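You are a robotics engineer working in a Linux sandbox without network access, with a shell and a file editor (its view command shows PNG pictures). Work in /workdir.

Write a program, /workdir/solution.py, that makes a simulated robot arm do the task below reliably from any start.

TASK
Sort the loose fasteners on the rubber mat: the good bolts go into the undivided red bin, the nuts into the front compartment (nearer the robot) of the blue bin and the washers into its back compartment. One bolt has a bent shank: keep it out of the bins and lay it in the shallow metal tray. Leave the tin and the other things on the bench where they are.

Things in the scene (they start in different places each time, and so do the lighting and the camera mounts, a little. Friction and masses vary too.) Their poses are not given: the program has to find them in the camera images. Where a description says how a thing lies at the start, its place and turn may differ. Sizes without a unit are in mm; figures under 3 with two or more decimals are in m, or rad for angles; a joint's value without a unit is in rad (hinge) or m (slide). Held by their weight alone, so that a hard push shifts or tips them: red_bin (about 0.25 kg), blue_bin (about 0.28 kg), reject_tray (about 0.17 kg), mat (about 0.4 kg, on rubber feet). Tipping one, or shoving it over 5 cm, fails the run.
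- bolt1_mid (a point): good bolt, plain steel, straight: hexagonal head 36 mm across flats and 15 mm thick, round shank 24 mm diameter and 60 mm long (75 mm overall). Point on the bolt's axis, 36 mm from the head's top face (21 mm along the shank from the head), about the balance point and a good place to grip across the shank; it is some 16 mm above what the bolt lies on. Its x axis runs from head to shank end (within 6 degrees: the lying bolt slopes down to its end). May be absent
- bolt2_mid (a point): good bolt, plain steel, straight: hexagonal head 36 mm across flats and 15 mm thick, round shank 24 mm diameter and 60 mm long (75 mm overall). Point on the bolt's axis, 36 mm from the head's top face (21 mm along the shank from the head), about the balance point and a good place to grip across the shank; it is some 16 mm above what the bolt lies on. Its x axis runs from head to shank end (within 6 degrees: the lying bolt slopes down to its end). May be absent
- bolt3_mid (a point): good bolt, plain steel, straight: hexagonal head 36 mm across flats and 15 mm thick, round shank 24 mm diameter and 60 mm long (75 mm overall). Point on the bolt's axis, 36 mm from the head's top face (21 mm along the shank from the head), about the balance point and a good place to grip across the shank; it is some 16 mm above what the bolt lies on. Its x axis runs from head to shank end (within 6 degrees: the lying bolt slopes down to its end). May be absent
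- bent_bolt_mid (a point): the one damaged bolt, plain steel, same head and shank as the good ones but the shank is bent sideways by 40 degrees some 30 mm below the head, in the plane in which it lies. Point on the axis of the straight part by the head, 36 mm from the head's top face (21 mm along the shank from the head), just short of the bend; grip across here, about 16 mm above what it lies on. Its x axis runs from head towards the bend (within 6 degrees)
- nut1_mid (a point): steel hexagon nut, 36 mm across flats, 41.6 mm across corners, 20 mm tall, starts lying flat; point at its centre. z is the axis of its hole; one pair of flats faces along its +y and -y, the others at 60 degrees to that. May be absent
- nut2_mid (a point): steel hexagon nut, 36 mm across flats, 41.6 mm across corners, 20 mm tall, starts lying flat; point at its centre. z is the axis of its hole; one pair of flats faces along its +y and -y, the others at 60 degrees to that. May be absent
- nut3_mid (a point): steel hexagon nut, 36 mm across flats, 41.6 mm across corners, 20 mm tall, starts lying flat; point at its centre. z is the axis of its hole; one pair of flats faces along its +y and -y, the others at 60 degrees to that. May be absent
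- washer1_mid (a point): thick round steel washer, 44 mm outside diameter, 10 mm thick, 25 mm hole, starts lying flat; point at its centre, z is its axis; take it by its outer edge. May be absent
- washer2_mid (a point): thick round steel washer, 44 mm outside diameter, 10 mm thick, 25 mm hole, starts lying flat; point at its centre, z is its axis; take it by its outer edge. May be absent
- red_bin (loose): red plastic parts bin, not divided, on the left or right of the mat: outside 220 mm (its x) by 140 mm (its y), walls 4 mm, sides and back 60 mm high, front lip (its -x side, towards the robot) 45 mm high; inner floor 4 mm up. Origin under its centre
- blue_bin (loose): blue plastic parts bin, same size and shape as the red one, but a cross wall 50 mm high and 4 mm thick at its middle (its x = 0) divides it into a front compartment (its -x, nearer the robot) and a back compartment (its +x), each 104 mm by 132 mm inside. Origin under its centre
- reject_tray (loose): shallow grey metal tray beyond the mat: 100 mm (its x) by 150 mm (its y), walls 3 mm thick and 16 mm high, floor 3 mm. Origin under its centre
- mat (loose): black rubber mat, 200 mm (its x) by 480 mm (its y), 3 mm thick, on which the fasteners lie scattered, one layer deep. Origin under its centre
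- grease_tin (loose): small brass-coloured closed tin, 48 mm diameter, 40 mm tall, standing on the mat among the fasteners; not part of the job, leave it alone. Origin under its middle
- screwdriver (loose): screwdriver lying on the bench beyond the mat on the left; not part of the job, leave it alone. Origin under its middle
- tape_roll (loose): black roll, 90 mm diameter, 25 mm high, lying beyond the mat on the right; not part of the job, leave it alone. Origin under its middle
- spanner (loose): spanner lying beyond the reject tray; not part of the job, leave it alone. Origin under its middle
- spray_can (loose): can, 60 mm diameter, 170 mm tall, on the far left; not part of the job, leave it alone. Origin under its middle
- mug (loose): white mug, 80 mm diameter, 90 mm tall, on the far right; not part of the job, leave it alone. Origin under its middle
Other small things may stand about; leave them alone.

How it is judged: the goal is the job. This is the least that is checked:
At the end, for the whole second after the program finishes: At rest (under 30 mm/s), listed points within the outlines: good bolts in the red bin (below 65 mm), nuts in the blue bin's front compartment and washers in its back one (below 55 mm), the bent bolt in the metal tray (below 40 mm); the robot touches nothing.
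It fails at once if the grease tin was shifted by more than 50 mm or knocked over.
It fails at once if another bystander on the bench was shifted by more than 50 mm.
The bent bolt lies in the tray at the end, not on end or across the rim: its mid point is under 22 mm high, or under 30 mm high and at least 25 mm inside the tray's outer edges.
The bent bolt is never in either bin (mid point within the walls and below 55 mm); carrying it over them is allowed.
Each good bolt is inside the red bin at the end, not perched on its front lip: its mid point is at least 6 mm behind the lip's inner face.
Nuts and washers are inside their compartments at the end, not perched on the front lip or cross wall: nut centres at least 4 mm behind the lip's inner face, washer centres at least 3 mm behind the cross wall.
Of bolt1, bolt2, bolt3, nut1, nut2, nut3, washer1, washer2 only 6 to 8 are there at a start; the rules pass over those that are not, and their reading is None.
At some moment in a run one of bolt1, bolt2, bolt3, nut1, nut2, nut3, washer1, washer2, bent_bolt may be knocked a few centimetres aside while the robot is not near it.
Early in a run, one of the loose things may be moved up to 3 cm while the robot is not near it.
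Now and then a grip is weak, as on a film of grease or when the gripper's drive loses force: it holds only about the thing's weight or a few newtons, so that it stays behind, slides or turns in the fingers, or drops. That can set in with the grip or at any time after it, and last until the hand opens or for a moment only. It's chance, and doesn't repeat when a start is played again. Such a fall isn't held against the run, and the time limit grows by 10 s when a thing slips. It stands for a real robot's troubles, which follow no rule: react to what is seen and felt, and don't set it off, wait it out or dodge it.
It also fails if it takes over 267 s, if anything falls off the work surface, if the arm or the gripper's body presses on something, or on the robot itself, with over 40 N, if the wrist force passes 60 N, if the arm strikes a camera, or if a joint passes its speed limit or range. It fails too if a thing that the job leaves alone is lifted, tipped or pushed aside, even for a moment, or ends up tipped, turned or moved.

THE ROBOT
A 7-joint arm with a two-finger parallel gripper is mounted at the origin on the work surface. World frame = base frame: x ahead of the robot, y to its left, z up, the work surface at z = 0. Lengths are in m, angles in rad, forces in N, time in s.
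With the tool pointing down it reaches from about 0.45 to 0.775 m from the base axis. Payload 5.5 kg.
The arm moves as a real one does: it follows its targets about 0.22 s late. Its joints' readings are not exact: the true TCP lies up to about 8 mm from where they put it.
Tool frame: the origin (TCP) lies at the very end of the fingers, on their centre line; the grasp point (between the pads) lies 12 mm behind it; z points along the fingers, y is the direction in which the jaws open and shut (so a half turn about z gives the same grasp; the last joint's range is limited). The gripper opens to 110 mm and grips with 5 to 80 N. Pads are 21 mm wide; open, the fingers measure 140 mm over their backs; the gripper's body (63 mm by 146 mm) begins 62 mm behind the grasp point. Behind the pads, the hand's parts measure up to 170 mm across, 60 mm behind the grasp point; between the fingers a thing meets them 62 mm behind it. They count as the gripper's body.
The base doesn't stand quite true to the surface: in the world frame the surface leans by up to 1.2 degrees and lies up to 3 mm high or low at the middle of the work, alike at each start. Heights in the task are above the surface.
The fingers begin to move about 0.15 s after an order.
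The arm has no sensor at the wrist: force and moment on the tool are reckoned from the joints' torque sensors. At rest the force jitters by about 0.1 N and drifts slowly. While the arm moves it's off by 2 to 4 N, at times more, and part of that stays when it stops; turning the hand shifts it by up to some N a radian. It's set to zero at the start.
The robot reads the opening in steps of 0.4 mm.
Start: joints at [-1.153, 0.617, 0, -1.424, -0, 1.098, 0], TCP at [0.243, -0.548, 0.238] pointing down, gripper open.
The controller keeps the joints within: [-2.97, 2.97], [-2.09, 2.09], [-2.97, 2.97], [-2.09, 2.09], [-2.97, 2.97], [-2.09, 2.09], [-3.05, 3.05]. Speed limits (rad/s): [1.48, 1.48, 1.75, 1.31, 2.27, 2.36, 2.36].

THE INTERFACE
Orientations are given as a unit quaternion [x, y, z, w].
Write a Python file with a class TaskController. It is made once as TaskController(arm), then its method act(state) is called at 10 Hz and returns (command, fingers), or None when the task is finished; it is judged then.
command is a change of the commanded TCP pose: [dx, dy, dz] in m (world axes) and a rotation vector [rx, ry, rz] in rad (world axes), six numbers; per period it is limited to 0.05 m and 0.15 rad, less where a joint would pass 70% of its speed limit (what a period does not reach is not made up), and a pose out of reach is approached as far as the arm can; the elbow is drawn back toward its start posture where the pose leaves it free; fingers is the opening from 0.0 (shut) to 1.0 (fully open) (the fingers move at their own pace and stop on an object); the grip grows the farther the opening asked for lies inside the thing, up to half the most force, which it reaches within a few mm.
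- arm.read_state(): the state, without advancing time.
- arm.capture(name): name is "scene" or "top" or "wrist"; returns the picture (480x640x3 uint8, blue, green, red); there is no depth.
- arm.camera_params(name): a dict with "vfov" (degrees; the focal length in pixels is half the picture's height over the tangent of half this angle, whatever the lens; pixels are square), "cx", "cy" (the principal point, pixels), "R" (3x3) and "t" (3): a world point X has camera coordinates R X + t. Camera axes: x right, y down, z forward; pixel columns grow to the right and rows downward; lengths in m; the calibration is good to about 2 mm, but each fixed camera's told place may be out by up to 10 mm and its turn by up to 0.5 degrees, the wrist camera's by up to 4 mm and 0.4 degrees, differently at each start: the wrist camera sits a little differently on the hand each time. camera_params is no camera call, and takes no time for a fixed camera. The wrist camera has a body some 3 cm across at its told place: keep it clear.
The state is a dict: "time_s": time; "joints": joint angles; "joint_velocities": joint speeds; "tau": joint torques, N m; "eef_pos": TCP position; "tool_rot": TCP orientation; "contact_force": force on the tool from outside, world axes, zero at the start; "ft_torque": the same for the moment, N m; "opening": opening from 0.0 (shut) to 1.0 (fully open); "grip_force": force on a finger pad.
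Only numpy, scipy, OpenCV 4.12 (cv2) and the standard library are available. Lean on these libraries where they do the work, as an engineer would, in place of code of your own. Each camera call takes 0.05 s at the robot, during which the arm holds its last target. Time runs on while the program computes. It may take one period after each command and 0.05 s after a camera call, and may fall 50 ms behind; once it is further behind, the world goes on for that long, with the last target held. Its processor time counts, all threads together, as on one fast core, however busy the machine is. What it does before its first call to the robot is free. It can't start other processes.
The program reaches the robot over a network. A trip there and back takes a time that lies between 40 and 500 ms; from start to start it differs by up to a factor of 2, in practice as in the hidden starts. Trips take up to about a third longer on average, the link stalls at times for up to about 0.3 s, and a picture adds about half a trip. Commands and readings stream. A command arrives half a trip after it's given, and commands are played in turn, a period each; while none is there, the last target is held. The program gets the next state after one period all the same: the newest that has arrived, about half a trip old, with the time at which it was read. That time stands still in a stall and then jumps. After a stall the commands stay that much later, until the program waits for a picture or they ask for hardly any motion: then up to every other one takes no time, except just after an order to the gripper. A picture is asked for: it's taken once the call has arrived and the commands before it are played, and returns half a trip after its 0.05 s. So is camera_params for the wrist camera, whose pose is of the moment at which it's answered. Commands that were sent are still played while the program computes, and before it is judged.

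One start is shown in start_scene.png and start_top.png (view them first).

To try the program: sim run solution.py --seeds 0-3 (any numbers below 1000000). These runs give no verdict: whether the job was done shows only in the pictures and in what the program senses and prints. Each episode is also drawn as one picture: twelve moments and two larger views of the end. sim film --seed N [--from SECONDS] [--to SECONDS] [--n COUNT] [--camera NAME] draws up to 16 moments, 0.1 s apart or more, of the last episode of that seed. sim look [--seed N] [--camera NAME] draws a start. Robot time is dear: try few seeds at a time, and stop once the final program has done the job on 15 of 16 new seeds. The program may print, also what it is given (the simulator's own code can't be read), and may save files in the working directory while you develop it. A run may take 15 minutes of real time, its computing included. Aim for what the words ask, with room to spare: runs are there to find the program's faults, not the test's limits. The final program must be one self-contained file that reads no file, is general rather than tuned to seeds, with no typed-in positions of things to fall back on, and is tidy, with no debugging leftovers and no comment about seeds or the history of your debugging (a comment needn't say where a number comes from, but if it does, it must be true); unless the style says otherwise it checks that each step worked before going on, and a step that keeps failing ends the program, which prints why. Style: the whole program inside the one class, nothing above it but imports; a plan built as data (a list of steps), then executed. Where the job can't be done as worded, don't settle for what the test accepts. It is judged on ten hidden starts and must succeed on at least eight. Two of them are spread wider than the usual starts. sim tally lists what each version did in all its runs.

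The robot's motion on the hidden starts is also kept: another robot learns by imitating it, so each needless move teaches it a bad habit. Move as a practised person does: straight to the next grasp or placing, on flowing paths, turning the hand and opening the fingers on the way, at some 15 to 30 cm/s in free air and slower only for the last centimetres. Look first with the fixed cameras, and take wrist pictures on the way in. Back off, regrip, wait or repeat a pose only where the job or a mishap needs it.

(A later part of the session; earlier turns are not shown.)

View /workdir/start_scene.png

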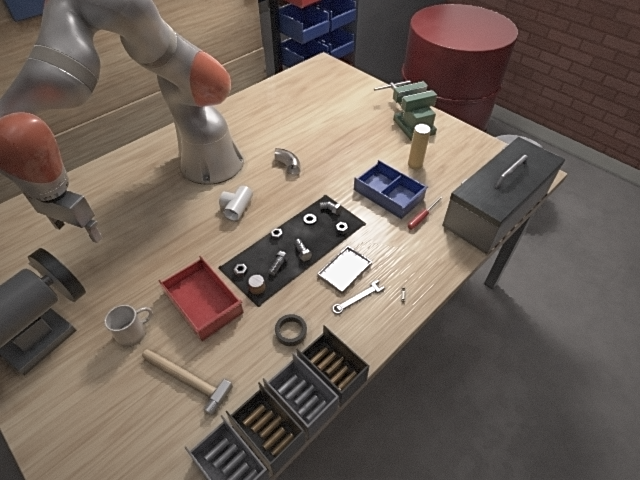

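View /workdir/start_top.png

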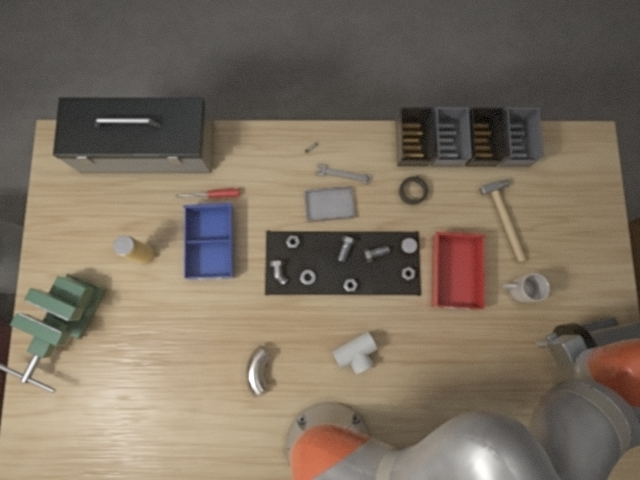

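```bash
cd /workdir; cat > solution.py <<'E'
from collections import deque

import cv2
import numpy as np
from scipy.optimize import linear_sum_assignment
from scipy.spatial.transform import Rotation


class TaskController:
    """Sorts bolts, nuts and washers from the mat into the bins, and the bent bolt into the tray.

    The top camera lists the things, and from that a plan of (action, part) steps is built and
    executed. On the way in to every grasp and placing one wrist picture gives the exact pose.
    A step that fails is planned again; one that keeps failing ends the program.

    A pose is (x, y, z, yaw). For a thing it is the point of its support under its grip point; for
    the hand it is the TCP, pointing down, with the jaws along its y and the camera on its +x side.
    """

    class Mishap(Exception):
        """A step did not work; the message says why."""

    # Length, width, height and floor thickness of the mat and the containers.
    BOXES = {"mat": (0.200, 0.480, 0.003, 0.003), "red": (0.220, 0.140, 0.060, 0.004),
             "blue": (0.220, 0.140, 0.060, 0.004), "tray": (0.100, 0.150, 0.016, 0.003)}
    # Diameter and height of the tall bystanders, and the side of the bench on which they stand.
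    TALL = {"can": (0.060, 0.170, 1), "mug": (0.080, 0.090, -1)}
    # Where each kind goes: the container, and the middle (x) and half sizes of the space in it.
    HOMES = {"bolt": ("red", 0.0, (0.106, 0.066)), "nut": ("blue", -0.054, (0.052, 0.066)),
             "washer": ("blue", 0.054, (0.052, 0.066)), "bent": ("tray", 0.0, (0.047, 0.072))}

    PERIOD, STROKE, FINGER, PAD = 0.1, 0.110, 0.015, 0.021
    SHOULDER, UPPER_ARM, FOREARM, HAND = 0.360, 0.420, 0.400, 0.284
    JOINT_RATES = 0.6 * np.array([1.48, 1.48, 1.31, 2.36, 2.36])    # joints 1, 2, 4, 6 and 7
    # Share of each of the latest commands, newest first, still to be run when a picture is taken.
    LAG = np.array([0.975, 0.64, 0.295, 0.12, 0.045, 0.016])
    SPEED, SINK, CREEP, ACCELERATION, TURN_RATE = 0.28, 0.14, 0.05, 0.8, 1.3
    APEX, HOVER, LOOKOUT = 0.135, 0.095, 0.170                      # TCP heights above the bench
    TOUCH = 10.0                                                    # force that ends a descent
    CELL, HALF = 0.002, 25                                          # map pixel; template radius in pixels
    TRIES = 6

    def __init__(self, arm):
        cv2.setNumThreads(1)
        self.models = self.make_models()
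        self.templates = self.make_templates()
        self.arm = arm
        self.state = None
        self.target = self.rest = self.attitude = None              # the commanded hand pose
        self.recent = deque(np.zeros((len(self.LAG), 4)), len(self.LAG))
        self.gap = self.STROKE                                      # the commanded opening
        self.top = self.first_picture = self.wrist = None
        self.top_shift, self.top_errors = np.zeros(2), []
        self.floor_information, self.floor_evidence = np.diag([0.008, 0.02, 0.02]) ** 2, np.zeros(3)
        self.floor_information = np.linalg.inv(self.floor_information)
        self.things, self.parts, self.held = {}, [], None
        self.job = self.run()

    def act(self, state):
        self.state = state
        return next(self.job, None)

    # ---------------------------------------------------------------- the plan

    def run(self):
        self.target = self.rest = self.hand_pose()
        self.attitude = Rotation.from_quat(self.state["tool_rot"])
        try:
            self.survey()
        except self.Mishap as mishap:
            print(f"Stopped: {mishap}.")
            return
        plan = self.make_plan()
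        while plan:
            action, part = plan.pop(0)
            try:
                yield from action(part)
            except self.Mishap as mishap:
                part["failures"] += 1
                print(f"{self.state['time_s']:.1f} s, {action.__name__} {self.kind(part)}: {mishap}.")
                if part["failures"] >= self.TRIES:
                    print(f"Stopped: this {self.kind(part)} failed {self.TRIES} times.")
                    yield from self.rise()
                    return
                plan = self.make_plan(first=part)
            if any(all(part is not planned for _, planned in plan) for part in self.unsorted()):
                plan = self.make_plan(first=self.held and self.held["part"])
        print(f"Done: {len(self.parts)} parts sorted.")

    def make_plan(self, first=None):
        """Steps for the unsorted parts: the nearest next, hemmed-in ones later, the bent bolt last."""
        waiting, plan, here = self.unsorted(), [], self.target[:2]
        rooms = {id(part): self.choose_grip(part)["room"] for part in waiting}

        def cost(part):
            # Nuts and washers show the bench's height, so the work starts with one of them.
            blind = not plan and not self.top_errors and "hole" not in self.models[part["model"]]
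            return (part is not first, self.kind(part) == "bent", rooms[id(part)] < 0.004, blind,
                    np.linalg.norm(part["pose"][:2] - here))

        while waiting:
            part = min(waiting, key=cost)
            waiting = [other for other in waiting if other is not part]
            actions = [self.find] * part["lost"] + [self.pick, self.place]
            if self.held and self.held["part"] is part:
                actions = [self.place]
            plan += [(action, part) for action in actions]
            here = self.things[self.HOMES[self.kind(part)][0]]["pose"][:2]
        return plan + [(self.finish, part) for _, part in plan[-1:]]

    def kind(self, part):
        return self.models[part["model"]]["kind"]

    def unsorted(self):
        return [part for part in self.parts if not part["sorted"]]

    # --------------------------------------------------------------- the steps

    def survey(self):
        """Lists everything from the top camera, and calibrates the wrist camera on the fingers."""
        params = self.arm.camera_params("top")
        self.top = self.lens(params) @ np.column_stack([params["R"], params["t"]])
        picture = self.first_picture = self.arm.capture("top")
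        self.calibrate_wrist()
        for name in self.BOXES:
            corner, extent = (0.3, -0.65), (0.65, 1.3)
            if name == "tray":
                corner, extent = self.things["mat"]["pose"][:2] + (0.1, -0.35), (0.25, 0.7)
            score, pose = self.match_shape(picture, name, corner, extent)
            if score < 0.25:
                raise self.Mishap(f"the top camera does not show '{name}'")
            self.things[name] = dict(model=name, pose=pose, rough=True)
        for name, (_, _, side) in self.TALL.items():
            beside = max((self.things[bin_]["pose"] for bin_ in ("red", "blue")), key=lambda pose: side * pose[1])
            score, pose = self.match_shape(picture, name, beside[:2] + (-0.2, 0.15 * side - 0.12), (0.4, 0.24))
            if score > 0.2:
                self.things[name] = dict(model=name, pose=pose, rough=True)
        for seen in self.scan_mat(picture, 0.0):
            if seen["model"] == "tin":
                self.things.setdefault("tin", seen)
            else:
                self.add_part(seen)
        if not self.parts:
            raise self.Mishap("no fasteners are to be seen on the mat")

    def pick(self, part):
        """Goes in to the part, fixes its pose from a wrist picture and grips it."""
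        grip = self.choose_grip(part)
        yield from self.travel(grip["pose"], self.HOVER, grip["gap"])
        view = yield from self.look()
        clutter = self.locate(view, part, 0.06)
        if part["sorted"]:
            return
        grip = self.choose_grip(part, clutter)
        if grip["room"] < -0.002:
            part["lost"] = True
            raise self.Mishap("there is no room for the fingers")
        self.gap = grip["gap"]
        short = yield from self.descend(grip["pose"], grip["width"])
        if short > 0.008:
            raise self.Mishap("the fingers landed on something")
        self.gap = 0.0
        yield from self.wait_for_fingers(lambda: self.state["grip_force"] > 15 or self.opening() < 0.004)
        if abs(self.opening() - grip["width"]) > 0.006:
            found = self.opening()
            yield from self.let_go(max(grip["gap"], found + 0.006))
            raise self.Mishap(f"the fingers closed to {found * 1000:.0f} mm")
        self.held = dict(part=part, width=self.opening(), pose=self.relative(part["pose"], self.target))

    def place(self, part):
        """Carries the part to a free spot of its container, lowers it and lets go."""
        if part["sorted"]:
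            return
        name = self.HOMES[self.kind(part)][0]
        box = self.things[name]
        spot = self.choose_spot(part)
        offset = self.relative(spot, box["pose"])
        yield from self.travel(spot, self.HOVER + 0.005, self.gap)
        view = yield from self.look()
        if not self.fit_box(view, name):
            self.refind_box(name)
            raise self.Mishap(f"'{name}' is not where it was")
        spot = self.compose(box["pose"], offset)
        spot[2] += self.floor(spot) - box["pose"][2]
        short = yield from self.descend(spot, None)
        if name != "tray" and self.target[2] - self.floor(spot) > 0.055:
            raise self.Mishap("it landed on the rim")
        part["pose"] = self.compose(self.target, self.held["pose"])
        part["pose"][2] = self.ground(part["pose"])
        gap, self.held = self.held["width"] + 0.010, None
        part.update(sorted=True, rough=False)
        yield from self.let_go(gap, survey=name != "tray")
        if name == "tray" or short > 0.008:
            yield from self.inspect(part)

    def inspect(self, part):
        """Checks on the way up that the part lies well within its container."""
        yield from self.travel(self.target, self.HOVER, self.gap, onward=False)
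        view = yield from self.look()
        part["sorted"] = False
        self.locate(view, part, 0.06)
        if not part["sorted"]:
            raise self.Mishap("it does not lie properly in its container")

    def find(self, part):
        """Looks for a stray part: where it was last, then wherever the top camera shows new steel."""
        spot, tried = part["pose"].copy(), []
        while len(tried) < 4:
            tried.append(spot[:2])
            yield from self.travel(np.append(spot[:3], self.target[3]), self.LOOKOUT, self.STROKE)
            view = yield from self.look()
            try:
                self.locate(view, part, 0.13)
                return
            except self.Mishap:
                spot = self.new_steel(part, tried)
            if spot is None:
                yield from self.travel(self.rest, self.rest[2], self.gap, onward=False)
                spot = self.new_steel(part, tried)
            if spot is None:
                break
        if part["sure"]:
            raise self.Mishap("it is nowhere to be seen")
        self.parts = [other for other in self.parts if other is not part]
        raise self.Mishap("it was a trick of the light")

    def finish(self, _):
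        yield from self.rise()

    # ------------------------------------------------------------------ motion

    def hand_pose(self):
        x_axis = Rotation.from_quat(self.state["tool_rot"]).apply([-1, 0, 0])
        x, y, z = self.state["eef_pos"]
        bearing = np.arctan2(y, x)
        return np.array([x, y, z, bearing + self.wrap(np.arctan2(x_axis[1], x_axis[0]) - bearing)])

    def opening(self):
        return self.state["opening"] * self.STROKE

    def command(self, pose):
        """One period's command to the given hand pose."""
        attitude = Rotation.from_euler("yz", [np.pi, pose[3]])
        change = np.append(pose[:3] - self.target[:3], (attitude * self.attitude.inv()).as_rotvec())
        self.recent.appendleft(pose - self.target)
        self.target, self.attitude = pose.copy(), attitude
        yield change, min(self.gap / self.STROKE, 1.0)

    def joint_angles(self, poses):
        """Joints 1, 2, 4, 6 and 7 for hand poses, with the elbow up."""
        reach, rise = np.hypot(poses[:, 0], poses[:, 1]), poses[:, 2] + self.HAND - self.SHOULDER
        a, b = self.UPPER_ARM, self.FOREARM
        elbow = np.arccos(np.clip((reach ** 2 + rise ** 2 - a * a - b * b) / (2 * a * b), -1, 1))
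        shoulder = np.arctan2(reach, rise) - np.arctan2(b * np.sin(elbow), a + b * np.cos(elbow))
        base = np.arctan2(poses[:, 1], poses[:, 0])
        return np.column_stack([base, shoulder, elbow, shoulder + elbow, poses[:, 3] - base])

    def timed(self, path, limits, start_speed, end_speed):
        """One pose per period along a dense path, within the speed, acceleration and joint limits."""
        steps = np.diff(path, axis=0)
        length = np.linalg.norm(steps * (1, 1, 1, 0.02), axis=1) + 1e-9
        heading = steps[:, :3] / length[:, None]
        curvature = np.linalg.norm(np.gradient(heading, axis=0), axis=1) / length + 1e-6
        slowest = np.column_stack([np.abs(np.diff(self.joint_angles(path), axis=0)) / self.JOINT_RATES,
                                   np.abs(steps[:, 3]) / self.TURN_RATE, length / limits[1:],
                                   length * np.sqrt(curvature / (1.5 * self.ACCELERATION))]).max(1)
        squares = np.append(start_speed, length / slowest) ** 2
        squares[-1] = min(squares[-1], end_speed ** 2)
        gain = 2 * self.ACCELERATION * np.append(0, np.cumsum(length))
        squares = np.minimum.accumulate(squares - gain) + gain
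        squares = np.minimum.accumulate((squares + gain)[::-1])[::-1] - gain
        speed = np.sqrt(np.maximum(squares, 1e-8))
        times = np.append(0, np.cumsum(2 * length / (speed[:-1] + speed[1:])))
        ticks = np.linspace(0, times[-1], int(np.ceil(times[-1] / self.PERIOD)) + 1)[1:]
        return np.column_stack([np.interp(ticks, times, column) for column in path.T])

    @staticmethod
    def curve(*controls):
        """Points along the Bezier curve with these control points."""
        u = np.linspace(0, 1, 61)[1:, None]
        while len(controls) > 1:
            controls = [(1 - u) * a + u * b for a, b in zip(controls, controls[1:])]
        return controls[0]

    def travel(self, goal, height, gap, onward=True):
        """Arcs up and over to `height` above the goal, turning the hand and setting the fingers on the way."""
        start, floor = self.target[:3], self.floor(goal)
        end = np.array([goal[0], goal[1], floor + height])
        across = end[:2] - start[:2]
        distance = np.linalg.norm(across)
        clear = max(start[2], min(self.floor(start) + self.skyline(start), end[2]))
        pieces = [start[None]]
        if distance < 0.03:
            clear = min(clear, max(start[2], end[2] - 0.02))
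            pieces.append(self.curve(start, np.append(start[:2], clear), np.append(start[:2], clear), end))
        else:
            apex = max(floor + self.APEX, end[2]) if distance > 0.1 else max(end[2], clear) + 0.01
            lead = across / distance * min(0.1, 0.45 * distance)
            foot, crest = np.append(start[:2], clear), np.append(start[:2] + lead, max(apex, clear))
            brow = np.append(end[:2] - lead, apex)
            if clear > start[2] + 0.001:
                pieces.append(self.curve(start, foot))
            pieces.append(self.curve(foot, np.append(start[:2], crest[2]), crest, brow,
                                     np.append(end[:2] - 0.1 * lead, apex), end))
        points = np.vstack(pieces)
        free = np.append(0, np.cumsum(np.linalg.norm(np.diff(points, axis=0), axis=1) * (points[1:, 2] >= clear - 1e-6) + 1e-9))
        share = free / free[-1]
        share = 0.4 * share + 0.6 * share ** 2 * (3 - 2 * share)
        path = np.column_stack([points, self.target[3] + share * (goal[3] - self.target[3])])
        for pose in self.timed(path, np.full(len(path), self.SPEED), 0.03, self.SINK if onward else 0.03):
            if pose[2] >= clear - 1e-6:
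                self.gap = gap
            yield from self.command(pose)
            yield from self.feel_grip()

    def descend(self, goal, width):
        """Lines up above what stands about and sinks to the goal; returns how far short a touch stopped it."""
        start = self.target
        aside = np.linalg.norm((goal - start)[[0, 1, 3]] * (1, 1, 0.05))
        lined_up = goal.copy()
        lined_up[2] = np.clip(self.floor(goal) + self.skyline(goal), goal[2] + 0.02, start[2] - 0.01)
        above = lined_up + (0, 0, min(0.6 * (start[2] - lined_up[2]), 2 * aside + 0.005), 0)
        path = np.vstack([start, self.curve(start, above, lined_up), self.curve(lined_up, goal)])
        limits = np.interp(path[:, 2] - goal[2], (0.008, 0.035), (self.CREEP, self.SINK))
        poses = self.timed(path, limits, 0.7 * self.SINK, 0.02)
        calm = self.state["contact_force"][2]
        for pose in poses:
            yield from self.command(pose)
            yield from self.feel_grip()
            if self.state["contact_force"][2] - calm > self.TOUCH:
                break
        else:
            while self.state["eef_pos"][2] - goal[2] > 0.006 and self.state["contact_force"][2] - calm <= self.TOUCH:
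                yield from self.command(self.target)
                if self.at_rest():
                    break
        if self.state["contact_force"][2] - calm > self.TOUCH:
            yield from self.command(np.array([*self.target[:2], self.state["eef_pos"][2] + 0.002, self.target[3]]))
        return self.target[2] - goal[2]

    def rise(self):
        if self.target[2] < self.floor(self.target) + self.HOVER - 0.005:
            yield from self.travel(self.target, self.HOVER, self.gap, onward=False)

    def at_rest(self):
        return np.abs(self.state["joint_velocities"]).max() < 0.008 and not np.any(list(self.recent)[:4])

    def wait_for_fingers(self, arrived):
        for _ in range(12):
            before = self.opening()
            yield from self.command(self.target)
            if arrived() and (self.gap > 0 or abs(self.opening() - before) < 0.008):
                return

    def let_go(self, gap, survey=False):
        """Opens the fingers; the top camera can check the mat while they move."""
        self.gap = gap
        if survey:
            yield from self.command(self.target)
            self.update_parts(self.arm.capture("top"))
        yield from self.wait_for_fingers(lambda: self.opening() > gap - 0.006)

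    def feel_grip(self):
        """Brakes and reports the mishap if the held part has left the fingers."""
        if not self.held:
            return
        part, here = self.held["part"], self.hand_pose()
        if self.opening() > self.held["width"] - 0.007:
            self.held["last"] = here
            return
        part["pose"] = self.compose(self.held.get("last", here), self.held["pose"])
        fall = part["pose"][2] - self.ground(part["pose"])
        part["pose"][2] -= fall
        part.update(lost=fall > 0.04, fallen=True, rough=False)
        self.held, drift = None, self.recent[0] * (1, 1, self.recent[0][2] > 0, 1)
        for share in (0.6, 0.25):
            yield from self.command(self.target + share * drift)
        raise self.Mishap("it slipped from the fingers")

    def look(self):
        """A wrist picture with its camera matrix and a mask of what the hand hides."""
        picture = self.arm.capture("wrist")
        self.state = self.arm.read_state()
        behind = self.LAG @ np.array(self.recent)
        pose = self.target - behind
        # Some 55 % of the lag is left when the picture arrives; if not, the link has stalled.
        doubt = np.linalg.norm((self.target - self.hand_pose() - 0.55 * behind)[:3])
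        if doubt > 0.15 * np.linalg.norm(behind[:3]) + 0.0015:
            for _ in range(10):
                if np.abs(self.state["joint_velocities"]).max() < 0.04:
                    break
                yield from self.command(self.target)
            picture = self.arm.capture("wrist")
            self.state = self.arm.read_state()
            pose = self.hand_pose()
            if np.linalg.norm((pose - self.target)[:3]) > 0.004:
                self.target, self.attitude = pose.copy(), Rotation.from_quat(self.state["tool_rot"])
        self.recent.extendleft(np.zeros((2, 4)))
        half = self.opening() / 2
        solids = [self.cuboid((-0.012, 0.012), (side * (half - 0.001), side * (half + 0.017)), (-0.001, 0.07))
                  for side in (1, -1)] + [self.cuboid((-0.03, 0.033), (-0.075, 0.075), (0.086, 0.1))]
        if self.held:
            solids += [self.placed(solid, self.held["pose"]) for solid in self.models[self.held["part"]["model"]]["solids"]]
        hidden = np.zeros(picture.shape[:2], np.uint8)
        for solid in solids:
            cv2.fillConvexPoly(hidden, cv2.convexHull(np.int32(self.project(self.wrist, solid))), 1)
        return dict(picture=picture, camera=self.wrist @ np.linalg.inv(self.matrix(pose)), hidden=hidden)

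    # ----------------------------------------------- choosing grips and spots

    def floor(self, point):
        """Height of the bench under a point, from the plane fitted to all heights seen so far."""
        return self.floor_terms(point) @ np.linalg.solve(self.floor_information, self.floor_evidence)

    def floor_terms(self, point):
        return np.append(1, point[:2] - self.things["mat"]["pose"][:2])

    def within(self, points, name, margin=0.0):
        local = self.relative(points, self.things[name]["pose"])[..., :2]
        return (np.abs(local) < np.divide(self.BOXES[name][:2], 2) + margin).all(-1)

    def ground(self, point):
        """Height of whatever a part would lie on at this point."""
        return self.floor(point) + max(size[3] * self.within(point, name) for name, size in self.BOXES.items())

    def skyline(self, point):
        """TCP height above the bench from which the hand may move sideways here."""
        return 0.072 if self.within(point, "red", 0.06) or self.within(point, "blue", 0.06) else 0.052

    def note_height(self, pose, sigma):
        """Adds the height at which a thing was seen to the bench's plane, unless it lies on something else."""
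        terms = self.floor_terms(pose)
        error = pose[2] - self.ground(pose)
        if error ** 2 < 12 * (terms @ np.linalg.solve(self.floor_information, terms) + sigma ** 2):
            height = self.floor(pose) + error
            self.floor_information += np.outer(terms, terms) / sigma ** 2
            self.floor_evidence += terms * height / sigma ** 2

    def footprints(self, thing):
        model = self.models[thing["model"]]
        return [self.placed(solid, thing["pose"])[:, :2] for solid in model.get("walls", model["solids"])]

    def room(self, poses, points, polygons, dots=()):
        """For each hand pose, the least distance from the hand's `points` to the obstacles; negative inside."""
        corner = poses[:, :2].mean(0) - 0.25
        size = int(0.5 / self.CELL)
        free = np.ones((size, size), np.uint8)
        for polygon in polygons:
            cells = np.int32(np.round((polygon - corner)[:, ::-1] / self.CELL * 8))
            cv2.fillConvexPoly(free, cv2.convexHull(cells), 0, shift=3)
        if len(dots):
            free[tuple(np.clip(np.int32(np.round((dots - corner) / self.CELL)), 0, size - 1).T)] = 0
        distance = np.minimum(cv2.distanceTransform(free, cv2.DIST_L2, 5), 50) - 2 * cv2.distanceTransform(1 - free, cv2.DIST_L2, 5)
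        spots = np.complex64((poses[:, :1] - corner[0] + 1j * (poses[:, 1:2] - corner[1])) / self.CELL)
        spots = spots + np.complex64(np.exp(1j * poses[:, 3:])) * np.complex64(points @ (1, 1j) / self.CELL)
        return cv2.remap(distance, spots.imag.copy(), spots.real.copy(), cv2.INTER_LINEAR).min(1) * self.CELL

    def finger_points(self, gap):
        across = gap / 2 + np.linspace(0, self.FINGER, 4)
        return self.cuboid(np.linspace(-self.PAD / 2, self.PAD / 2, 4), np.append(across, -across), [0])[:, :2]

    def awkwardness(self, poses):
        """Cost of hand poses: turning, nearing the last joint's limit or the arm's reach, and tall bystanders."""
        twist = np.abs(poses[:, 3] - np.arctan2(poses[:, 1], poses[:, 0]))
        cost = (0.002 * np.abs(poses[:, 3] - self.target[3]) + 0.002 * np.maximum(twist - 1.2, 0) + (twist > 2.7)
                + 0.3 * np.maximum(np.hypot(poses[:, 0], poses[:, 1]) - 0.77, 0))
        body = self.cuboid((-0.032, 0, 0.032), (-0.085, -0.04, 0.04, 0.085), [0])[:, :2]
        camera = self.circle(0.022, 6) + (0.073, -0.015)
        for name, points in (("mug", body), ("can", np.vstack([body, camera, self.circle(0.07, 10)]))):
            if name in self.things and np.linalg.norm(self.things[name]["pose"][:2] - poses[:, :2].mean(0)) < 0.3:
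                room = self.room(poses, points, self.footprints(self.things[name]))
                cost += 0.2 * np.maximum(0.045 - room, 0) + 2 * np.maximum(0.015 - room, 0)
        return cost

    def choose_grip(self, part, clutter=()):
        """The grip on a part that leaves the fingers room and turns the hand least."""
        model = self.models[part["model"]]
        obstacles = [polygon for thing in self.parts if thing is not part and not thing["lost"] for polygon in self.footprints(thing)]
        obstacles += [polygon for name in ("red", "blue", "tray") for polygon in self.footprints(self.things[name])]
        if "tin" in self.things:
            obstacles.append(self.circle(0.029, 16) + self.things["tin"]["pose"][:2])
        options = []
        for along, turn, every, width, penalty in model["grips"]:
            poses = np.array([self.compose(part["pose"], (along, 0, model["tips"], np.radians(angle)))
                              for angle in np.arange(turn - 540, 540, every)])
            poses = poses[np.abs(poses[:, 3] - self.target[3]) < np.pi + 0.2]
            cost = self.awkwardness(poses) + penalty
            for play, risk in ((0.020, 0.0), (0.010, 0.004)):
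                room = self.room(poses, self.finger_points(width + play), obstacles, clutter)
                total = cost + risk - np.minimum(room, 0.010) - 2 * np.minimum(room, 0.003)
                best = total.argmin()
                options.append(dict(cost=total[best], pose=poses[best], room=room[best], width=width, gap=width + play))
        return min(options, key=lambda option: option["cost"])

    def choose_spot(self, part):
        """The hand pose for letting go: part and open fingers clear of the walls and of earlier parts."""
        name, middle, half = self.HOMES[self.kind(part)]
        box, model = self.things[name], self.models[part["model"]]
        reach = np.subtract(half, 0.026)
        grid = self.cuboid(*(np.linspace(-r, r, 2 * int(r / 0.009) + 3) for r in reach), [0])
        yaws = self.target[3] + np.radians(np.arange(-120, 121, 10))
        poses = np.column_stack([np.repeat(self.placed(grid + (middle, 0, 0), box["pose"]), len(yaws), 0), np.tile(yaws, len(grid))])
        outline = [cv2.convexHull(np.float32(self.placed(solid, self.held["pose"])[:, :2]))[:, 0] for solid in model["solids"]]
        points = np.vstack([self.finger_points(self.held["width"] + 0.010)] + [ring[::max(1, len(ring) // 8)] for ring in outline])
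        outside = [self.placed(self.cuboid(xs, ys, [0]) + (middle, 0, 0), box["pose"])[:, :2] for side in (1, -1)
                   for xs, ys in (((side * half[0], side * 0.2), (-0.2, 0.2)), ((-0.2, 0.2), (side * half[1], side * 0.2)))]
        walls = self.room(poses, points, outside)
        earlier = [polygon for other in self.parts if other["sorted"] for polygon in self.footprints(other)]
        others = self.room(poses, points, earlier)
        cost = self.awkwardness(poses) - 3 * np.minimum(walls, 0.008) - np.clip(others, -0.002, 0.005)
        if sum(self.kind(other) == self.kind(part) for other in self.unsorted()) > 1:
            cost -= 0.1 * np.repeat(np.linalg.norm(grid, axis=1), len(yaws))    # leave room for those to come
        else:
            cost -= 0.25 * np.minimum(np.minimum(walls, others), 0.022)
        best = cost.argmin()
        poses[best, 2] += self.BOXES[name][3] - self.held["pose"][2] + (0.002 if others[best] > 0.001 else 0.024)
        return poses[best]

    # ------------------------------------------------------- keeping the scene

    def add_part(self, seen):
        self.parts.append(dict(seen, sure=seen["score"] > 0.7, sorted=False, lost=False, fallen=False, failures=0))

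    def top_camera(self):
        return self.top @ self.matrix(np.append(-self.top_shift, (0, 0)))

    def note_top_error(self, thing, pose):
        """Brings all that only the top camera has seen into line with a wrist fix of one thing."""
        error = pose[:2] - thing["pose"][:2]
        if thing["rough"] and np.linalg.norm(error) < 0.035:
            self.top_errors.append(error + self.top_shift)
            change = np.median(self.top_errors, axis=0) - self.top_shift
            self.top_shift += change
            for other in self.parts + list(self.things.values()):
                other["pose"][:2] += change * other["rough"]

    def top_view(self, picture, corner, shape):
        """Steel map of a top picture without the arm, and the bench positions of its pixels."""
        base, shoulder = self.state["joints"][:2]
        elbow = self.UPPER_ARM * np.array([np.sin(shoulder) * np.cos(base), np.sin(shoulder) * np.sin(base), np.cos(shoulder)])
        links = np.array([(0, 0, 0), (0, 0, self.SHOULDER), elbow + (0, 0, self.SHOULDER),
                          self.state["eef_pos"] + (0, 0, self.HAND), self.state["eef_pos"]])
        camera, picture = self.top_camera(), picture.copy()
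        for link in zip(links, links[1:]):
            girth = np.vstack([np.column_stack([self.circle(0.1, 8), np.zeros(8)]) + end for end in link])
            cv2.fillConvexPoly(picture, cv2.convexHull(np.int32(self.project(camera, girth))), (0, 0, 0))
        view = self.rectify(picture, camera, corner, shape, self.CELL)
        seen = cv2.erode(np.uint8(view.any(2)), np.ones((35, 35))) > 0
        return self.steel_map(view), seen, self.cell_positions(corner, shape)

    def scan_mat(self, picture, margin):
        """What a top picture shows on the mat or within `margin` of it."""
        mat = self.things["mat"]
        outline = self.footprints(mat)[0]
        corner = np.append(outline.min(0) - 0.07, self.floor(mat["pose"]) + 0.018)
        steel, area, points = self.top_view(picture, corner, np.int32((np.ptp(outline, axis=0) + 0.14) / self.CELL))
        area &= self.within(points, "mat", margin)
        for name in ("red", "blue", "tray"):
            area &= ~self.within(points, name, 0.018)
        found = [rivals[0] for rivals in self.match_parts(steel, corner, area) if rivals[0]["score"] > 0.62]
        for seen in found:
            seen["pose"][2], seen["rough"] = self.ground(seen["pose"]), True
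        return found

    def update_parts(self, picture):
        """Follows parts that have been knocked aside, and adds any that was overlooked."""
        found = self.scan_mat(picture, 0.035)
        known = self.unsorted() + [thing for name, thing in self.things.items() if name == "tin"]
        apart = np.array([[np.linalg.norm(seen["pose"][:2] - thing["pose"][:2]) for thing in known] for seen in found]).reshape(len(found), len(known))
        unlike = np.array([[self.models[seen["model"]]["family"] != self.models[thing["model"]]["family"] for thing in known] for seen in found]).reshape(apart.shape)
        cost = np.minimum(apart + 0.06 * unlike + 0.05 * np.array([1 - seen["score"] for seen in found])[:, None], 0.1)
        pairs = {i: j for i, j in zip(*linear_sum_assignment(cost)) if cost[i, j] < 0.1}
        for i, seen in enumerate(found):
            if i in pairs:
                thing = known[pairs[i]]
                if apart[i, pairs[i]] > 0.010 and not unlike[i, pairs[i]] and seen["score"] > 0.7:
                    thing.update(pose=seen["pose"], rough=True)
            elif seen["score"] > 0.75 and seen["model"] != "tin" and self.within(seen["pose"], "mat", -0.01):
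                self.add_part(seen)

    def refind_box(self, name):
        box = self.things[name]
        score, pose = self.match_shape(self.arm.capture("top"), name, box["pose"][:2] - 0.06, (0.12, 0.12))
        if score > 0.25:
            box.update(pose=pose, rough=True)

    def new_steel(self, part, tried):
        """Pose of the nearest unexplained bit of steel in a new top picture, or None."""
        corner, shape = np.array([0.25, -0.7, 0.018]), (330, 700)
        steel, area, points = self.top_view(self.arm.capture("top"), corner, shape)
        before = cv2.dilate(self.top_view(self.first_picture, corner, shape)[0], np.ones((5, 5)))
        steel = np.where(self.within(points, "mat", 0.01), steel, steel - before)
        steel *= ~self.covered([thing for thing in self.parts + [self.things.get("tin")] if thing and thing is not part], corner, shape)
        blobs = cv2.morphologyEx(np.uint8((steel > 0.25) & area), cv2.MORPH_OPEN, np.ones((3, 3)))
        _, _, stats, centres = cv2.connectedComponentsWithStats(cv2.morphologyEx(blobs, cv2.MORPH_CLOSE, np.ones((7, 7))))
        spots = [corner[:2] + centre[::-1] * self.CELL for centre, size in zip(centres, stats[:, cv2.CC_STAT_AREA]) if 50 < size < 900]
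        spots = [spot for spot in spots if 0.41 < np.linalg.norm(spot) < 0.8 and all(np.linalg.norm(spot - old) > 0.04 for old in tried)]
        if not spots:
            return None
        spot = min(spots, key=lambda spot: np.linalg.norm(spot - tried[0]))
        part["pose"] = np.array([*spot, self.ground(spot), part["pose"][3]])
        return part["pose"].copy()

    def covered(self, things, corner, shape):
        """Map cells that lie on or right beside the things."""
        mask = np.zeros(shape, np.uint8)
        for polygon in (polygon for thing in things for polygon in self.footprints(thing)):
            cv2.fillConvexPoly(mask, cv2.convexHull(np.int32(np.round((polygon - corner[:2])[:, ::-1] / self.CELL))), 1)
        return cv2.dilate(mask, cv2.getStructuringElement(cv2.MORPH_ELLIPSE, (9, 9))) > 0

    def fit_box(self, view, name):
        """Corrects a container's pose from a wrist view; says whether its outline was found."""
        box = self.things[name]
        shade = cv2.GaussianBlur(self.likeness(view["picture"], name), (0, 0), 1)
        start = np.array([*box["pose"][:2], self.floor(box["pose"]), box["pose"][3]])
        fits = []
        for reaches, slack in (((14, 6, 3), 0.006), ((70, 40, 20, 10, 5, 3), 0.02)):
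            edges = self.outline(view["camera"], self.models[name], start, 0.008)
            fits.append(self.fit_edges(shade, view, edges, start, (slack, slack, 0.002, 4 * slack), reaches))
            if fits[-1]["support"] > 0.75:
                break
        fit = max(fits, key=lambda fit: fit["support"])
        if fit["support"] > 0.45:
            box.update(pose=fit["pose"], rough=False)
        return fit["support"] > 0.45

    def locate(self, view, part, radius):
        """Sets the part's exact model and pose from a wrist view; returns the points of other steel around it."""
        guess, camera = part["pose"].copy(), view["camera"]
        span = max(radius, 0.07) + 0.05
        corner, shape = np.append(guess[:2] - span, self.ground(guess) + 0.015), (int(2 * span / self.CELL),) * 2
        picture = cv2.GaussianBlur(cv2.morphologyEx(view["picture"], cv2.MORPH_CLOSE, np.ones((3, 3))), (0, 0), 0.8)
        flat = self.rectify(picture * (1 - view["hidden"][..., None]), camera, corner, shape, self.CELL)
        points = self.cell_positions(corner, shape)
        steel = self.steel_map(flat)
        for name in ("red", "blue", "tray"):
            if self.within(guess, name, 0.06):
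                self.fit_box(view, name)
        in_tray = self.within(points, "tray", -0.006) & flat.any(2)
        steel *= ~self.within(points, "tray", 0.006)
        if in_tray.sum() > 100:
            value = np.float32(flat.max(2))
            steel[in_tray] = np.minimum(np.abs(value / np.median(value[in_tray]) - 1) * 4, 1)[in_tray]
        shade = np.float32(cv2.min(cv2.min(picture[..., 0], picture[..., 1]), picture[..., 2])) / 255
        distance = np.linalg.norm(points - guess[:2], axis=2)
        sights = []
        for rivals in self.match_parts(steel, corner, distance < span - 0.03, self.kind(part) if part["fallen"] else None):
            near = np.linalg.norm(rivals[0]["pose"][:2] - guess[:2]) < radius
            if near or "sigma" in self.models[rivals[0]["model"]]:
                sights.append(max((self.fit_part(shade, view, rival, corner[2]) for rival in rivals[:5 if near else 1]), key=lambda sight: sight["merit"]))
        if self.models[part["model"]]["family"] == "bolt" and not part["fallen"]:
            sights.append(self.fit_part(shade, view, dict(model=part["model"], pose=guess, score=0.7), guess[2] + 0.016))
        sights = [sight for sight in sights if sight["support"] > self.models[sight["model"]]["support"]]
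        for sight in sights:
            if "sigma" in self.models[sight["model"]] and sight["support"] > 0.75 and not self.within(sight["pose"], "mat", 0.0) == part["fallen"] == False:
                self.note_height(sight["pose"], self.models[sight["model"]]["sigma"])
        for sight in sights:
            self.settle(sight, camera)
        others = [thing for thing in self.parts if thing is not part and not thing["lost"]]

        def worth(sight):
            away = np.linalg.norm(sight["pose"][:2] - guess[:2])
            taken = any(np.linalg.norm(sight["pose"][:2] - other["pose"][:2]) < min(away, 0.015) for other in others)
            same = self.kind(sight) == self.kind(part)
            if sight["model"] == "tin" or taken or away > radius or not (same or (away < 0.02 and not part["fallen"])):
                return 0
            return sight["merit"] + 0.05 * same - away

        best = max(sights, key=worth, default=None)
        if best is None or worth(best) <= 0:
            part["lost"] = True
            raise self.Mishap("the wrist camera does not show it")
        self.note_top_error(part, best["pose"])
        part.update(model=best["model"], pose=best["pose"], rough=False, sure=True, lost=False)
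        part["sorted"] = self.at_home(part)
        for sight in sights:
            if sight["model"] == "tin" and sight["support"] > 0.7:
                self.things["tin"] = dict(sight, rough=False)
        known = [part] + [sight for sight in sights if sight["model"] == "tin"]
        strays = cv2.morphologyEx(np.uint8((steel > 0.6) & ~in_tray & ~self.covered(known, corner, shape)), cv2.MORPH_OPEN, np.ones((3, 3)))
        return points[strays > 0]

    def fit_part(self, shade, view, rival, level):
        """Refines a reading that was made on the plane at height `level` against the picture's edges."""
        model = self.models[rival["model"]]
        face = np.vstack(model["solids"])[:, 2].mean()
        pose = np.array([*rival["pose"][:2], level - face, rival["pose"][3]])
        self.slide(pose, face, self.ground(pose), view["camera"])
        spread = (0.005, 0.005, 0.010 if "sigma" in model else 0.002, 0.15)
        fit = self.fit_edges(shade, view, self.outline(view["camera"], model, pose, 0.003), pose, spread, (7, 4, 2, 2), 0.35)
        return dict(fit, model=rival["model"], face=face, merit=fit["support"] + 0.5 * rival["score"])

    def settle(self, sight, camera):
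        """Puts a sighted thing on the ground, unless it was clearly seen to lie higher."""
        ground = self.ground(sight["pose"])
        if sight["pose"][2] < ground + 0.008:
            self.slide(sight["pose"], sight["face"], ground, camera)

    @staticmethod
    def slide(pose, face, height, camera):
        """Moves a pose to another height, along the line of sight to its point `face` high."""
        eye = -np.linalg.solve(camera[:, :3], camera[:, 3])
        pose[:2] = eye[:2] + (pose[:2] - eye[:2]) * (eye[2] - face - height) / (eye[2] - face - pose[2])
        pose[2] = height

    def at_home(self, part):
        name, middle, half = self.HOMES[self.kind(part)]
        local = self.relative(np.vstack(self.footprints(part)), self.things[name]["pose"])
        return bool((np.abs(local - (middle, 0)) < np.add(half, 0.002 if name == "tray" else 0.005)).all())

    # ------------------------------------------------------------------ vision

    @staticmethod
    def lens(params):
        focal = 240 / np.tan(np.radians(params["vfov"] / 2))
        return np.array([[focal, 0, params["cx"]], [0, focal, params["cy"]], [0, 0, 1]])

    @staticmethod
    def project(camera, points):
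        pixels = points @ camera[:, :3].T + camera[:, 3]
        return pixels[:, :2] / pixels[:, 2:]

    @staticmethod
    def rectify(picture, camera, corner, shape, cell):
        """The picture laid on the level plane through `corner`; rows run along x, columns along y."""
        plane = np.array([[0, cell, corner[0]], [cell, 0, corner[1]], [0, 0, corner[2]], [0, 0, 1]])
        return cv2.warpPerspective(picture, camera @ plane, (int(shape[1]), int(shape[0])), flags=cv2.INTER_LINEAR | cv2.WARP_INVERSE_MAP)

    def cell_positions(self, corner, shape):
        return np.moveaxis(np.indices(shape), 0, -1) * self.CELL + corner[:2]

    def calibrate_wrist(self):
        """Finds the wrist camera's matrix in the hand's frame, corrected by where it sees the fingertips."""
        picture, params = self.arm.capture("wrist"), self.arm.camera_params("wrist")
        hand = np.eye(4)
        hand[:3, :3] = (self.attitude * Rotation.from_euler("y", np.pi)).as_matrix()
        hand[:3, 3] = self.state["eef_pos"]
        told = self.lens(params) @ np.column_stack([params["R"], params["t"]]) @ hand
        knots = []
        for side in (1, -1):
            x, pad, back = self.PAD / 2, side * self.opening() / 2, side * (self.opening() / 2 + self.FINGER)
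            chain = np.array([(x, back, 0.045), (x, back, 0), (x, pad, 0), (-x, pad, 0), (-x, pad, 0.024)])[::side]
            knots += [np.linspace(a, b, 13)[1:-1] for a, b in zip(chain, chain[1:])]
        edges = np.vstack([line[:-1] for line in knots]), np.vstack([line[1:] for line in knots])
        shade = -np.float32(cv2.GaussianBlur(picture, (0, 0), 0.8).max(2)) / 255
        view = dict(camera=told, hidden=np.zeros(shade.shape, np.uint8))
        fit = self.fit_edges(shade, view, edges, np.zeros(4), (0.004, 0.004, 0.004, 0.005), (14, 8, 4, 2, 2))
        trusted = fit["support"] > 0.4 and np.linalg.norm(fit["pose"][:3]) < 0.007
        self.wrist = told @ self.matrix(fit["pose"] * trusted)

    @staticmethod
    def likeness(picture, name):
        """How much each pixel has the colour of the named thing, from 0 to 1."""
        b, g, r = (np.float32(channel) for channel in cv2.split(picture))
        high = np.maximum(np.maximum(b, g), r) + 1
        if name == "red":
            level = ((r - g) / high - 0.22) * 5
        elif name == "blue":
            level = (b - r) / high * 3 + 0.3
        elif name == "mat":
            level = (0.65 - high / np.percentile(high, 70)) * 6 - np.abs(b - r) / 30
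        else:
            level = np.minimum((0.25 - (high - np.minimum(np.minimum(b, g), r)) / high) * 9, high / 20 - 2)
        return np.clip(level, 0, 1)

    @staticmethod
    def steel_map(view):
        """Small grey things that stand out from the mat, the bench or a bin, from 0 to 1."""
        value = np.float32(view.max(2))
        saturation = (value - view.min(2)) / (value + 1)
        bright = np.percentile(value, 97)
        wood = (saturation > 0.15) & (saturation < 0.45) & (value > 0.6 * bright)
        limit = np.median(saturation[wood]) if wood.mean() > 0.08 else 0.3
        dark = (value > 0) & (value < 0.5 * bright) & (saturation < 0.3)
        mat = np.median(value[dark]) if dark.mean() > 0.1 else 0.25 * bright
        grey = np.clip((0.88 - saturation / limit) * 4, 0, 1)
        ground = cv2.morphologyEx(cv2.medianBlur(np.where(grey > 0.1, value, 0), 5), cv2.MORPH_OPEN, np.ones((25, 25)))
        return np.float32(grey * (1 - np.exp(-np.maximum(value - 1.15 * np.maximum(ground, mat), 0) / (0.6 * mat + 10))))

    def match_shape(self, picture, name, corner, extent):
        """Score and pose of the best match for a box or a tall bystander in a part of a top picture."""
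        cell, rim = 0.005, 0.015
        if name in self.TALL:
            length, width, level, turns = self.TALL[name][0], self.TALL[name][0], self.TALL[name][1], [0]
        else:
            length, width, level, turns = *self.BOXES[name][:2], 0.7 * self.BOXES[name][2], np.arange(-40, 41, 2)
        half = int(np.hypot(length, width) / 2 / cell) + 3
        corner = np.array([corner[0] - half * cell, corner[1] - half * cell, level])
        view = self.likeness(self.rectify(picture, self.top_camera(), corner, np.divide(extent, cell) + 2 * half + 1, cell), name)
        x, y = np.mgrid[-half:half + 1, -half:half + 1] * cell
        matches = []
        for yaw in np.radians(turns):
            c, s = np.cos(yaw), np.sin(yaw)
            out = np.maximum(np.abs(c * x + s * y) - length / 2, np.abs(c * y - s * x) - width / 2)
            if name in self.TALL:
                out = np.hypot(x, y) - length / 2
            inside, border = out < 0, (out >= 0) & (out < rim)
            scores = cv2.matchTemplate(view, np.float32(inside / inside.sum() - border / border.sum()), cv2.TM_CCORR)
            _, score, _, (col, row) = cv2.minMaxLoc(scores)
            matches.append((score, np.array([corner[0] + (row + half) * cell, corner[1] + (col + half) * cell, 0, yaw])))
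        return max(matches, key=lambda match: match[0])

    def match_parts(self, steel, corner, area, tumbled=None):
        """Things in a steel map whose centres lie in `area`; for each, its rival readings, best first.

        Parts of the kind `tumbled` are also looked for standing on edge."""
        labels, shapes, supports = self.templates
        size = 2 * self.HALF + 1
        likely = area & (cv2.GaussianBlur(steel, (0, 0), 5) > 0.12)
        rows, cols = np.nonzero(likely & (np.indices(steel.shape).sum(0) % 2 == 0))
        windows = np.lib.stride_tricks.sliding_window_view(np.pad(steel, self.HALF), (size, size))
        patches = windows[rows, cols].reshape(len(rows), size * size)
        use = [k for k, (name, _) in enumerate(labels) if "on edge" not in name or self.models[name]["kind"] == tumbled]
        shapes, supports = shapes[:, :use[-1] + 1], supports[:, :use[-1] + 1]
        spread = patches ** 2 @ supports - (patches @ supports) ** 2 / supports.sum(0)
        scores = (patches @ shapes / np.sqrt(spread + 3))[:, use]
        found, peaks = [], scores.max(1)
        while peaks.size and peaks.max() > 0.5:
            at = peaks.argmax()
            distance = np.hypot(rows - rows[at], cols - cols[at])
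            close = np.nonzero(distance < 10)[0]
            best, rivals = scores[close].max(0), []
            for k in np.argsort(-best)[:np.sum(best > best.max() - 0.15)]:
                name, yaw = labels[use[k]]
                if all(rival["model"] != name or np.cos(rival["pose"][3] - yaw) < 0 for rival in rivals):
                    i = close[scores[close, k].argmax()]
                    rivals.append(dict(model=name, score=best[k], pose=np.array(
                        [corner[0] + rows[i] * self.CELL, corner[1] + cols[i] * self.CELL, 0, self.wrap(yaw)])))
            found.append(rivals)
            peaks[distance < 18] = 0
        return found

    def outline(self, camera, model, pose, step):
        """Short pieces (starts, ends) of a model's visible outline, running so that it lies on one side."""
        rings = []
        for solid in model["solids"] + ([model["hole"]] if "hole" in model else []):
            pixels = np.float32(self.project(camera, self.placed(solid, pose)))
            order = cv2.convexHull(pixels, clockwise=solid is model.get("hole"), returnPoints=False).ravel()
            rings.append((solid[order], pixels[order]))
        starts, ends = [], []
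        for ring, _ in rings:
            closed = np.vstack([ring, ring[:1]])
            run = np.append(0, np.cumsum(np.linalg.norm(np.diff(closed, axis=0), axis=1)))
            marks = np.arange(step / 2, run[-1], step)
            start, end = (np.column_stack([np.interp(marks + d, run, axis) for axis in closed.T]) for d in (-1e-4, 1e-4))
            covers = [pixels for other, pixels in rings if other is not ring and "hole" not in model]
            bare = [all(cv2.pointPolygonTest(cover, point, True) < -1 for cover in covers)
                    for point in self.project(camera, self.placed(start, pose))]
            starts.append(start[bare])
            ends.append(end[bare])
        return np.vstack(starts), np.vstack(ends)

    def fit_edges(self, shade, view, edges, pose, spread, reaches, either_above=np.inf):
        """Moves a pose until its outline lies on edges of `shade`, searching `reaches` pixels in turn.

        The thing is brighter than its surroundings, or may be darker where those exceed `either_above`.
        Returns the pose and its support, the share of the visible outline that met an edge."""
        starts, ends = edges
        camera, middles, prior, stiffness = view["camera"], (starts + ends) / 2, pose, np.array(spread) ** -2.0
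        for reach in reaches:
            at = self.project(camera, self.placed(middles, pose))
            along = self.project(camera, self.placed(ends, pose)) - at
            normal = along[:, ::-1] * (1, -1) / (np.linalg.norm(along, axis=1, keepdims=True) + 1e-9)
            offsets = np.arange(-reach - 1, reach + 1.1, 0.5)
            grid = np.float32(at[:, None] + offsets[:, None] * normal[:, None])
            profile = cv2.remap(shade, grid, None, cv2.INTER_LINEAR, borderMode=cv2.BORDER_REPLICATE)
            blocked = cv2.remap(view["hidden"], grid, None, cv2.INTER_NEAREST, borderValue=1)
            drop = profile[:, :-2] - profile[:, 2:]
            drop = np.maximum(drop, -drop * (profile[:, 2:] > either_above)) * (1 - blocked[:, 1:-1])
            peak = 1 + np.argmax(drop[:, 1:-1] * np.exp(-0.5 * (offsets[2:-2] / reach) ** 2), axis=1)
            left, top, right = (drop[np.arange(len(at)), peak + k] for k in (-1, 0, 1))
            shift = offsets[peak + 1] + np.clip(0.25 * (right - left) / np.maximum(2 * top - left - right, 1e-6), -0.5, 0.5)
            visible = blocked[:, len(offsets) // 2] == 0
            weight = visible * np.clip(top / 0.04 - 0.3, 0, 1)
            jacobian = np.column_stack([((self.project(camera, self.placed(middles, pose + 1e-4 * axis)) - at) * normal).sum(1) / 1e-4
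                                        for axis in np.eye(4)])
            change = np.zeros(4)
            for _ in range(5):
                trust = weight / (1 + ((shift - jacobian @ change) / (0.3 * reach)) ** 2)
                change = np.linalg.solve(jacobian.T * trust @ jacobian + np.diag(stiffness),
                                         jacobian.T @ (trust * shift) + (prior - pose) * stiffness)
            pose = pose + change
        met = weight * np.exp(-0.5 * ((shift - jacobian @ change) / (0.5 * reaches[-1])) ** 2)
        return dict(pose=pose, support=met.sum() / max(visible.sum(), 25))

    # ------------------------------------------------------ shapes and frames

    def make_models(self):
        """Each thing as convex solids (for flat parts, their top face), with the ways to grip it.

        A grip is (offset along x, first yaw and yaw step in degrees, width, penalty); `tips` is the
        fingertips' height; `support` the share of the outline that must be seen; `sigma` how well the
        thing's apparent size tells its height; `turn` the span of yaws in which it looks different."""
        def disc(radius, count, z):
            return np.column_stack([self.circle(radius, count), np.full(count, z)])

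        def rod(start, length, radius, count, height, heading=0.0, slope=0.0):
            ring = self.circle(radius, count)
            points = np.vstack([np.column_stack([np.full(count, x), ring]) for x in (0, length)])
            points = self.placed(points, (start, 0, height, heading))
            points[:, 2] -= slope * points[:, 0]
            return points

        lying = dict(height=0.0162, slope=0.1)
        head = rod(-0.033, 0.015, 0.0205, 6, **lying)
        bolt = dict(family="bolt", turn=360, tips=0.005, support=0.33)
        across = (0, 0, 180, 0.024, 0)
        models = {
            "nut": dict(kind="nut", family="ring", solids=[disc(0.0200, 6, 0.019)], hole=disc(0.0115, 6, 0.019),
                        turn=60, tips=0.005, support=0.55, sigma=0.003, grips=[(0, 0, 60, 0.036, 0)]),
            "washer": dict(kind="washer", family="ring", solids=[disc(0.022, 24, 0.010)], hole=disc(0.0125, 24, 0.010),
                           turn=10, tips=0.0025, support=0.55, sigma=0.0012, grips=[(0, 0, 5, 0.044, 0)]),
            "tin": dict(kind="tin", family="tin", solids=[disc(0.0223, 24, 0.040)], turn=10, support=0.6, sigma=0.002),
            "bolt": dict(bolt, kind="bolt", solids=[head, rod(-0.018, 0.060, 0.012, 16, **lying)],
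                         grips=[across, (0.0045, 90, 180, 0.075, 0.015)])}
        for name, bend in (("bent left", 0.7), ("bent right", -0.7)):
            models[name] = dict(bolt, kind="bent", grips=[across], solids=[
                head, rod(-0.018, 0.033, 0.012, 16, **lying), rod(0.012, 0.030, 0.012, 16, heading=bend, **lying)])
        for kind, thickness, radius, count, height in (("nut", 0.020, 0.0205, 6, 0.018), ("washer", 0.010, 0.022, 24, 0.022)):
            models[kind + " on edge"] = dict(kind=kind, family="ring", turn=180, tips=0.010, support=0.45, grips=[(0, 90, 180, thickness, 0)],
                                             solids=[rod(-thickness / 2, thickness, radius, count, height)])
        for name, (diameter, height, _) in self.TALL.items():
            models[name] = dict(solids=[disc(diameter / 2, 16, height)])
        for name, (length, width, height, _) in self.BOXES.items():
            x, y, wall = length / 2, width / 2, 0.004
            models[name] = dict(solids=[self.cuboid((-x, x), (-y, y), (0, height))])
            if name != "mat":
                models[name]["walls"] = [self.cuboid(xs, ys, [height]) for side in (1, -1) for xs, ys in (
                    ((side * x, side * (x - wall)), (-y, y)), ((-x, x), (side * y, side * (y - wall))))]
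            if name in ("red", "blue"):
                models[name]["solids"] = [np.vstack([self.cuboid([-x], (-y, y), (0, 0.045)), self.cuboid((0.03 - x, x), (-y, y), (0, height))])]
        models["blue"]["walls"].append(self.cuboid((-0.002, 0.002), (-0.07, 0.07), [0.05]))
        return models

    def make_templates(self):
        """Top views of the parts every 10 degrees: labels, zero-mean unit shapes and their supports."""
        labels, shapes, supports = [], [], []
        size, fine = 2 * self.HALF + 1, 4

        def draw(canvas, solid, yaw, value):
            cells = (self.placed(solid, (0, 0, 0, yaw))[:, 1::-1] / self.CELL + size / 2) * fine - 0.5
            cv2.fillConvexPoly(canvas, cv2.convexHull(np.int32(np.round(cells))), value)

        for name, model in self.models.items():
            for yaw in np.radians(np.arange(0, model.get("turn", 0), 10)):
                canvas = np.zeros((fine * size, fine * size), np.float32)
                for solid in model["solids"]:
                    draw(canvas, solid, yaw, 1)
                support = cv2.resize(cv2.dilate(canvas, cv2.getStructuringElement(cv2.MORPH_ELLIPSE, (33, 33))), (size, size)) > 0
                if "hole" in model:
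                    draw(canvas, model["hole"], yaw, 0)
                shape = cv2.GaussianBlur(cv2.resize(canvas, (size, size), interpolation=cv2.INTER_AREA), (0, 0), 1.0)
                shape = (shape - shape[support].mean()) * support
                labels.append((name, yaw))
                shapes.append(shape.ravel() / np.linalg.norm(shape))
                supports.append(support.ravel())
        return labels, np.float32(shapes).T, np.float32(supports).T

    @staticmethod
    def circle(radius, count):
        angle = np.arange(count) * 2 * np.pi / count
        return radius * np.column_stack([np.cos(angle), np.sin(angle)])

    @staticmethod
    def cuboid(xs, ys, zs):
        return np.array([(x, y, z) for x in xs for y in ys for z in zs], float)

    @staticmethod
    def wrap(angle):
        return (angle + np.pi) % (2 * np.pi) - np.pi

    @staticmethod
    def matrix(pose):
        c, s = np.cos(pose[3]), np.sin(pose[3])
        return np.array([[c, -s, 0, pose[0]], [s, c, 0, pose[1]], [0, 0, 1, pose[2]], [0, 0, 0, 1]])

    def placed(self, points, pose):
        """Points given in the frame `pose`, in world coordinates."""
        return points @ self.matrix(pose)[:3, :3].T + pose[:3]

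    def compose(self, frame, local):
        """A pose given in `frame`, in world coordinates."""
        return np.append(self.placed(np.array(local[:3]), frame), frame[3] + local[3])

    def relative(self, poses, frame):
        """World poses, or just their leading coordinates, as seen from `frame`."""
        local = poses - frame[:np.shape(poses)[-1]]
        local[..., :2] = local[..., :2] @ self.matrix(frame)[:2, :2]
        return local
E
cat > dev/mixin.py <<'E'


import pickle as _pk, time as _tm, copy as _cp, os as _os
_Base = TaskController
class TaskController(_Base):
    INJECT = __INJECT__
    def __init__(s, arm):
        super().__init__(arm); s.log=[]; s.views=[]; s.tops=[]; s.cpu=[]; s.nplace=0; s.force_open=0; s.tp=None
    def snap(s):
        return _cp.deepcopy({k:getattr(s,k) for k in 'state target rest gap top wrist top_shift top_errors floor_information floor_evidence things parts held'.split()})
    def act(s, st):
        t=_tm.process_time()
        try: r=super().act(st)
        except Exception:
            import traceback; print(traceback.format_exc()); r=None
        if r is not None and s.held and s.tp is not None:
            s.tp-=1
            if s.tp==0: s.force_open=3; s.tp=None; print('  INJECT drop',s.held['part']['model'],np.round(st['eef_pos'],3))
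        if r is not None and s.force_open>0: s.force_open-=1; r=(r[0],0.62)
        s.log.append((st,s.target.copy(),r,_tm.process_time()-t,s.held is not None))
        if r is None:
            name='/workdir/runs/%s_%05d.pkl'%(s.INJECT.get('tag','r'),int(s.top[0,3]*1000)%100000); print('saved',name)
            _pk.dump(dict(log=s.log,views=s.views,tops=s.tops,first=s.first_picture,end=s.snap()),open(name,'wb'))
        return r
    def place(s,part):
        s.nplace+=1; s.tp=s.INJECT.get(s.nplace) or s.INJECT.pop(s.kind(part),None)
        yield from super().place(part); s.tp=None
    def locate(s,view,part,radius):
        rec=dict(what='locate',view=view,snap=s.snap(),i=[p is part for p in s.parts].index(True),radius=radius); s.views.append(rec)
        r=super().locate(view,part,radius); rec['out']=_cp.deepcopy(part); return r
    def fit_box(s,view,name):
        rec=dict(what='box',view=view,snap=s.snap(),name=name)
        if s.held: s.views.append(rec)
        r=super().fit_box(view,name); rec['out']=_cp.deepcopy(s.things[name]); return r
    def update_parts(s,pic):
        s.tops.append((pic,s.snap())); super().update_parts(pic)
E
cat > dev/go.sh <<'E'
#!/bin/bash
# usage: go.sh seeds [inject dict]
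cd /workdir; mkdir -p runs; I="${2:-dict()}"
(cat solution.py; sed "s/__INJECT__/$I/" dev/mixin.py) > dev/logged.py
sim run dev/logged.py --seeds $1 | grep -v "printed:"
E
chmod +x dev/go.sh; dev/go.sh 1
```

```text
seed 1: ran (52.33 s, 0.37 s of it while the program computed)
  peaks (forces smoothed over 0.04 s; joint_speed as a share of its limit): {'wrist_N': 22.21, 'joint_speed': 0.59}
    Done: 7 parts sorted.
    saved /workdir/runs/r_56531.pkl
seed 1 drawn, picture: /workdir/pics/film_10_1.png
1 run
```

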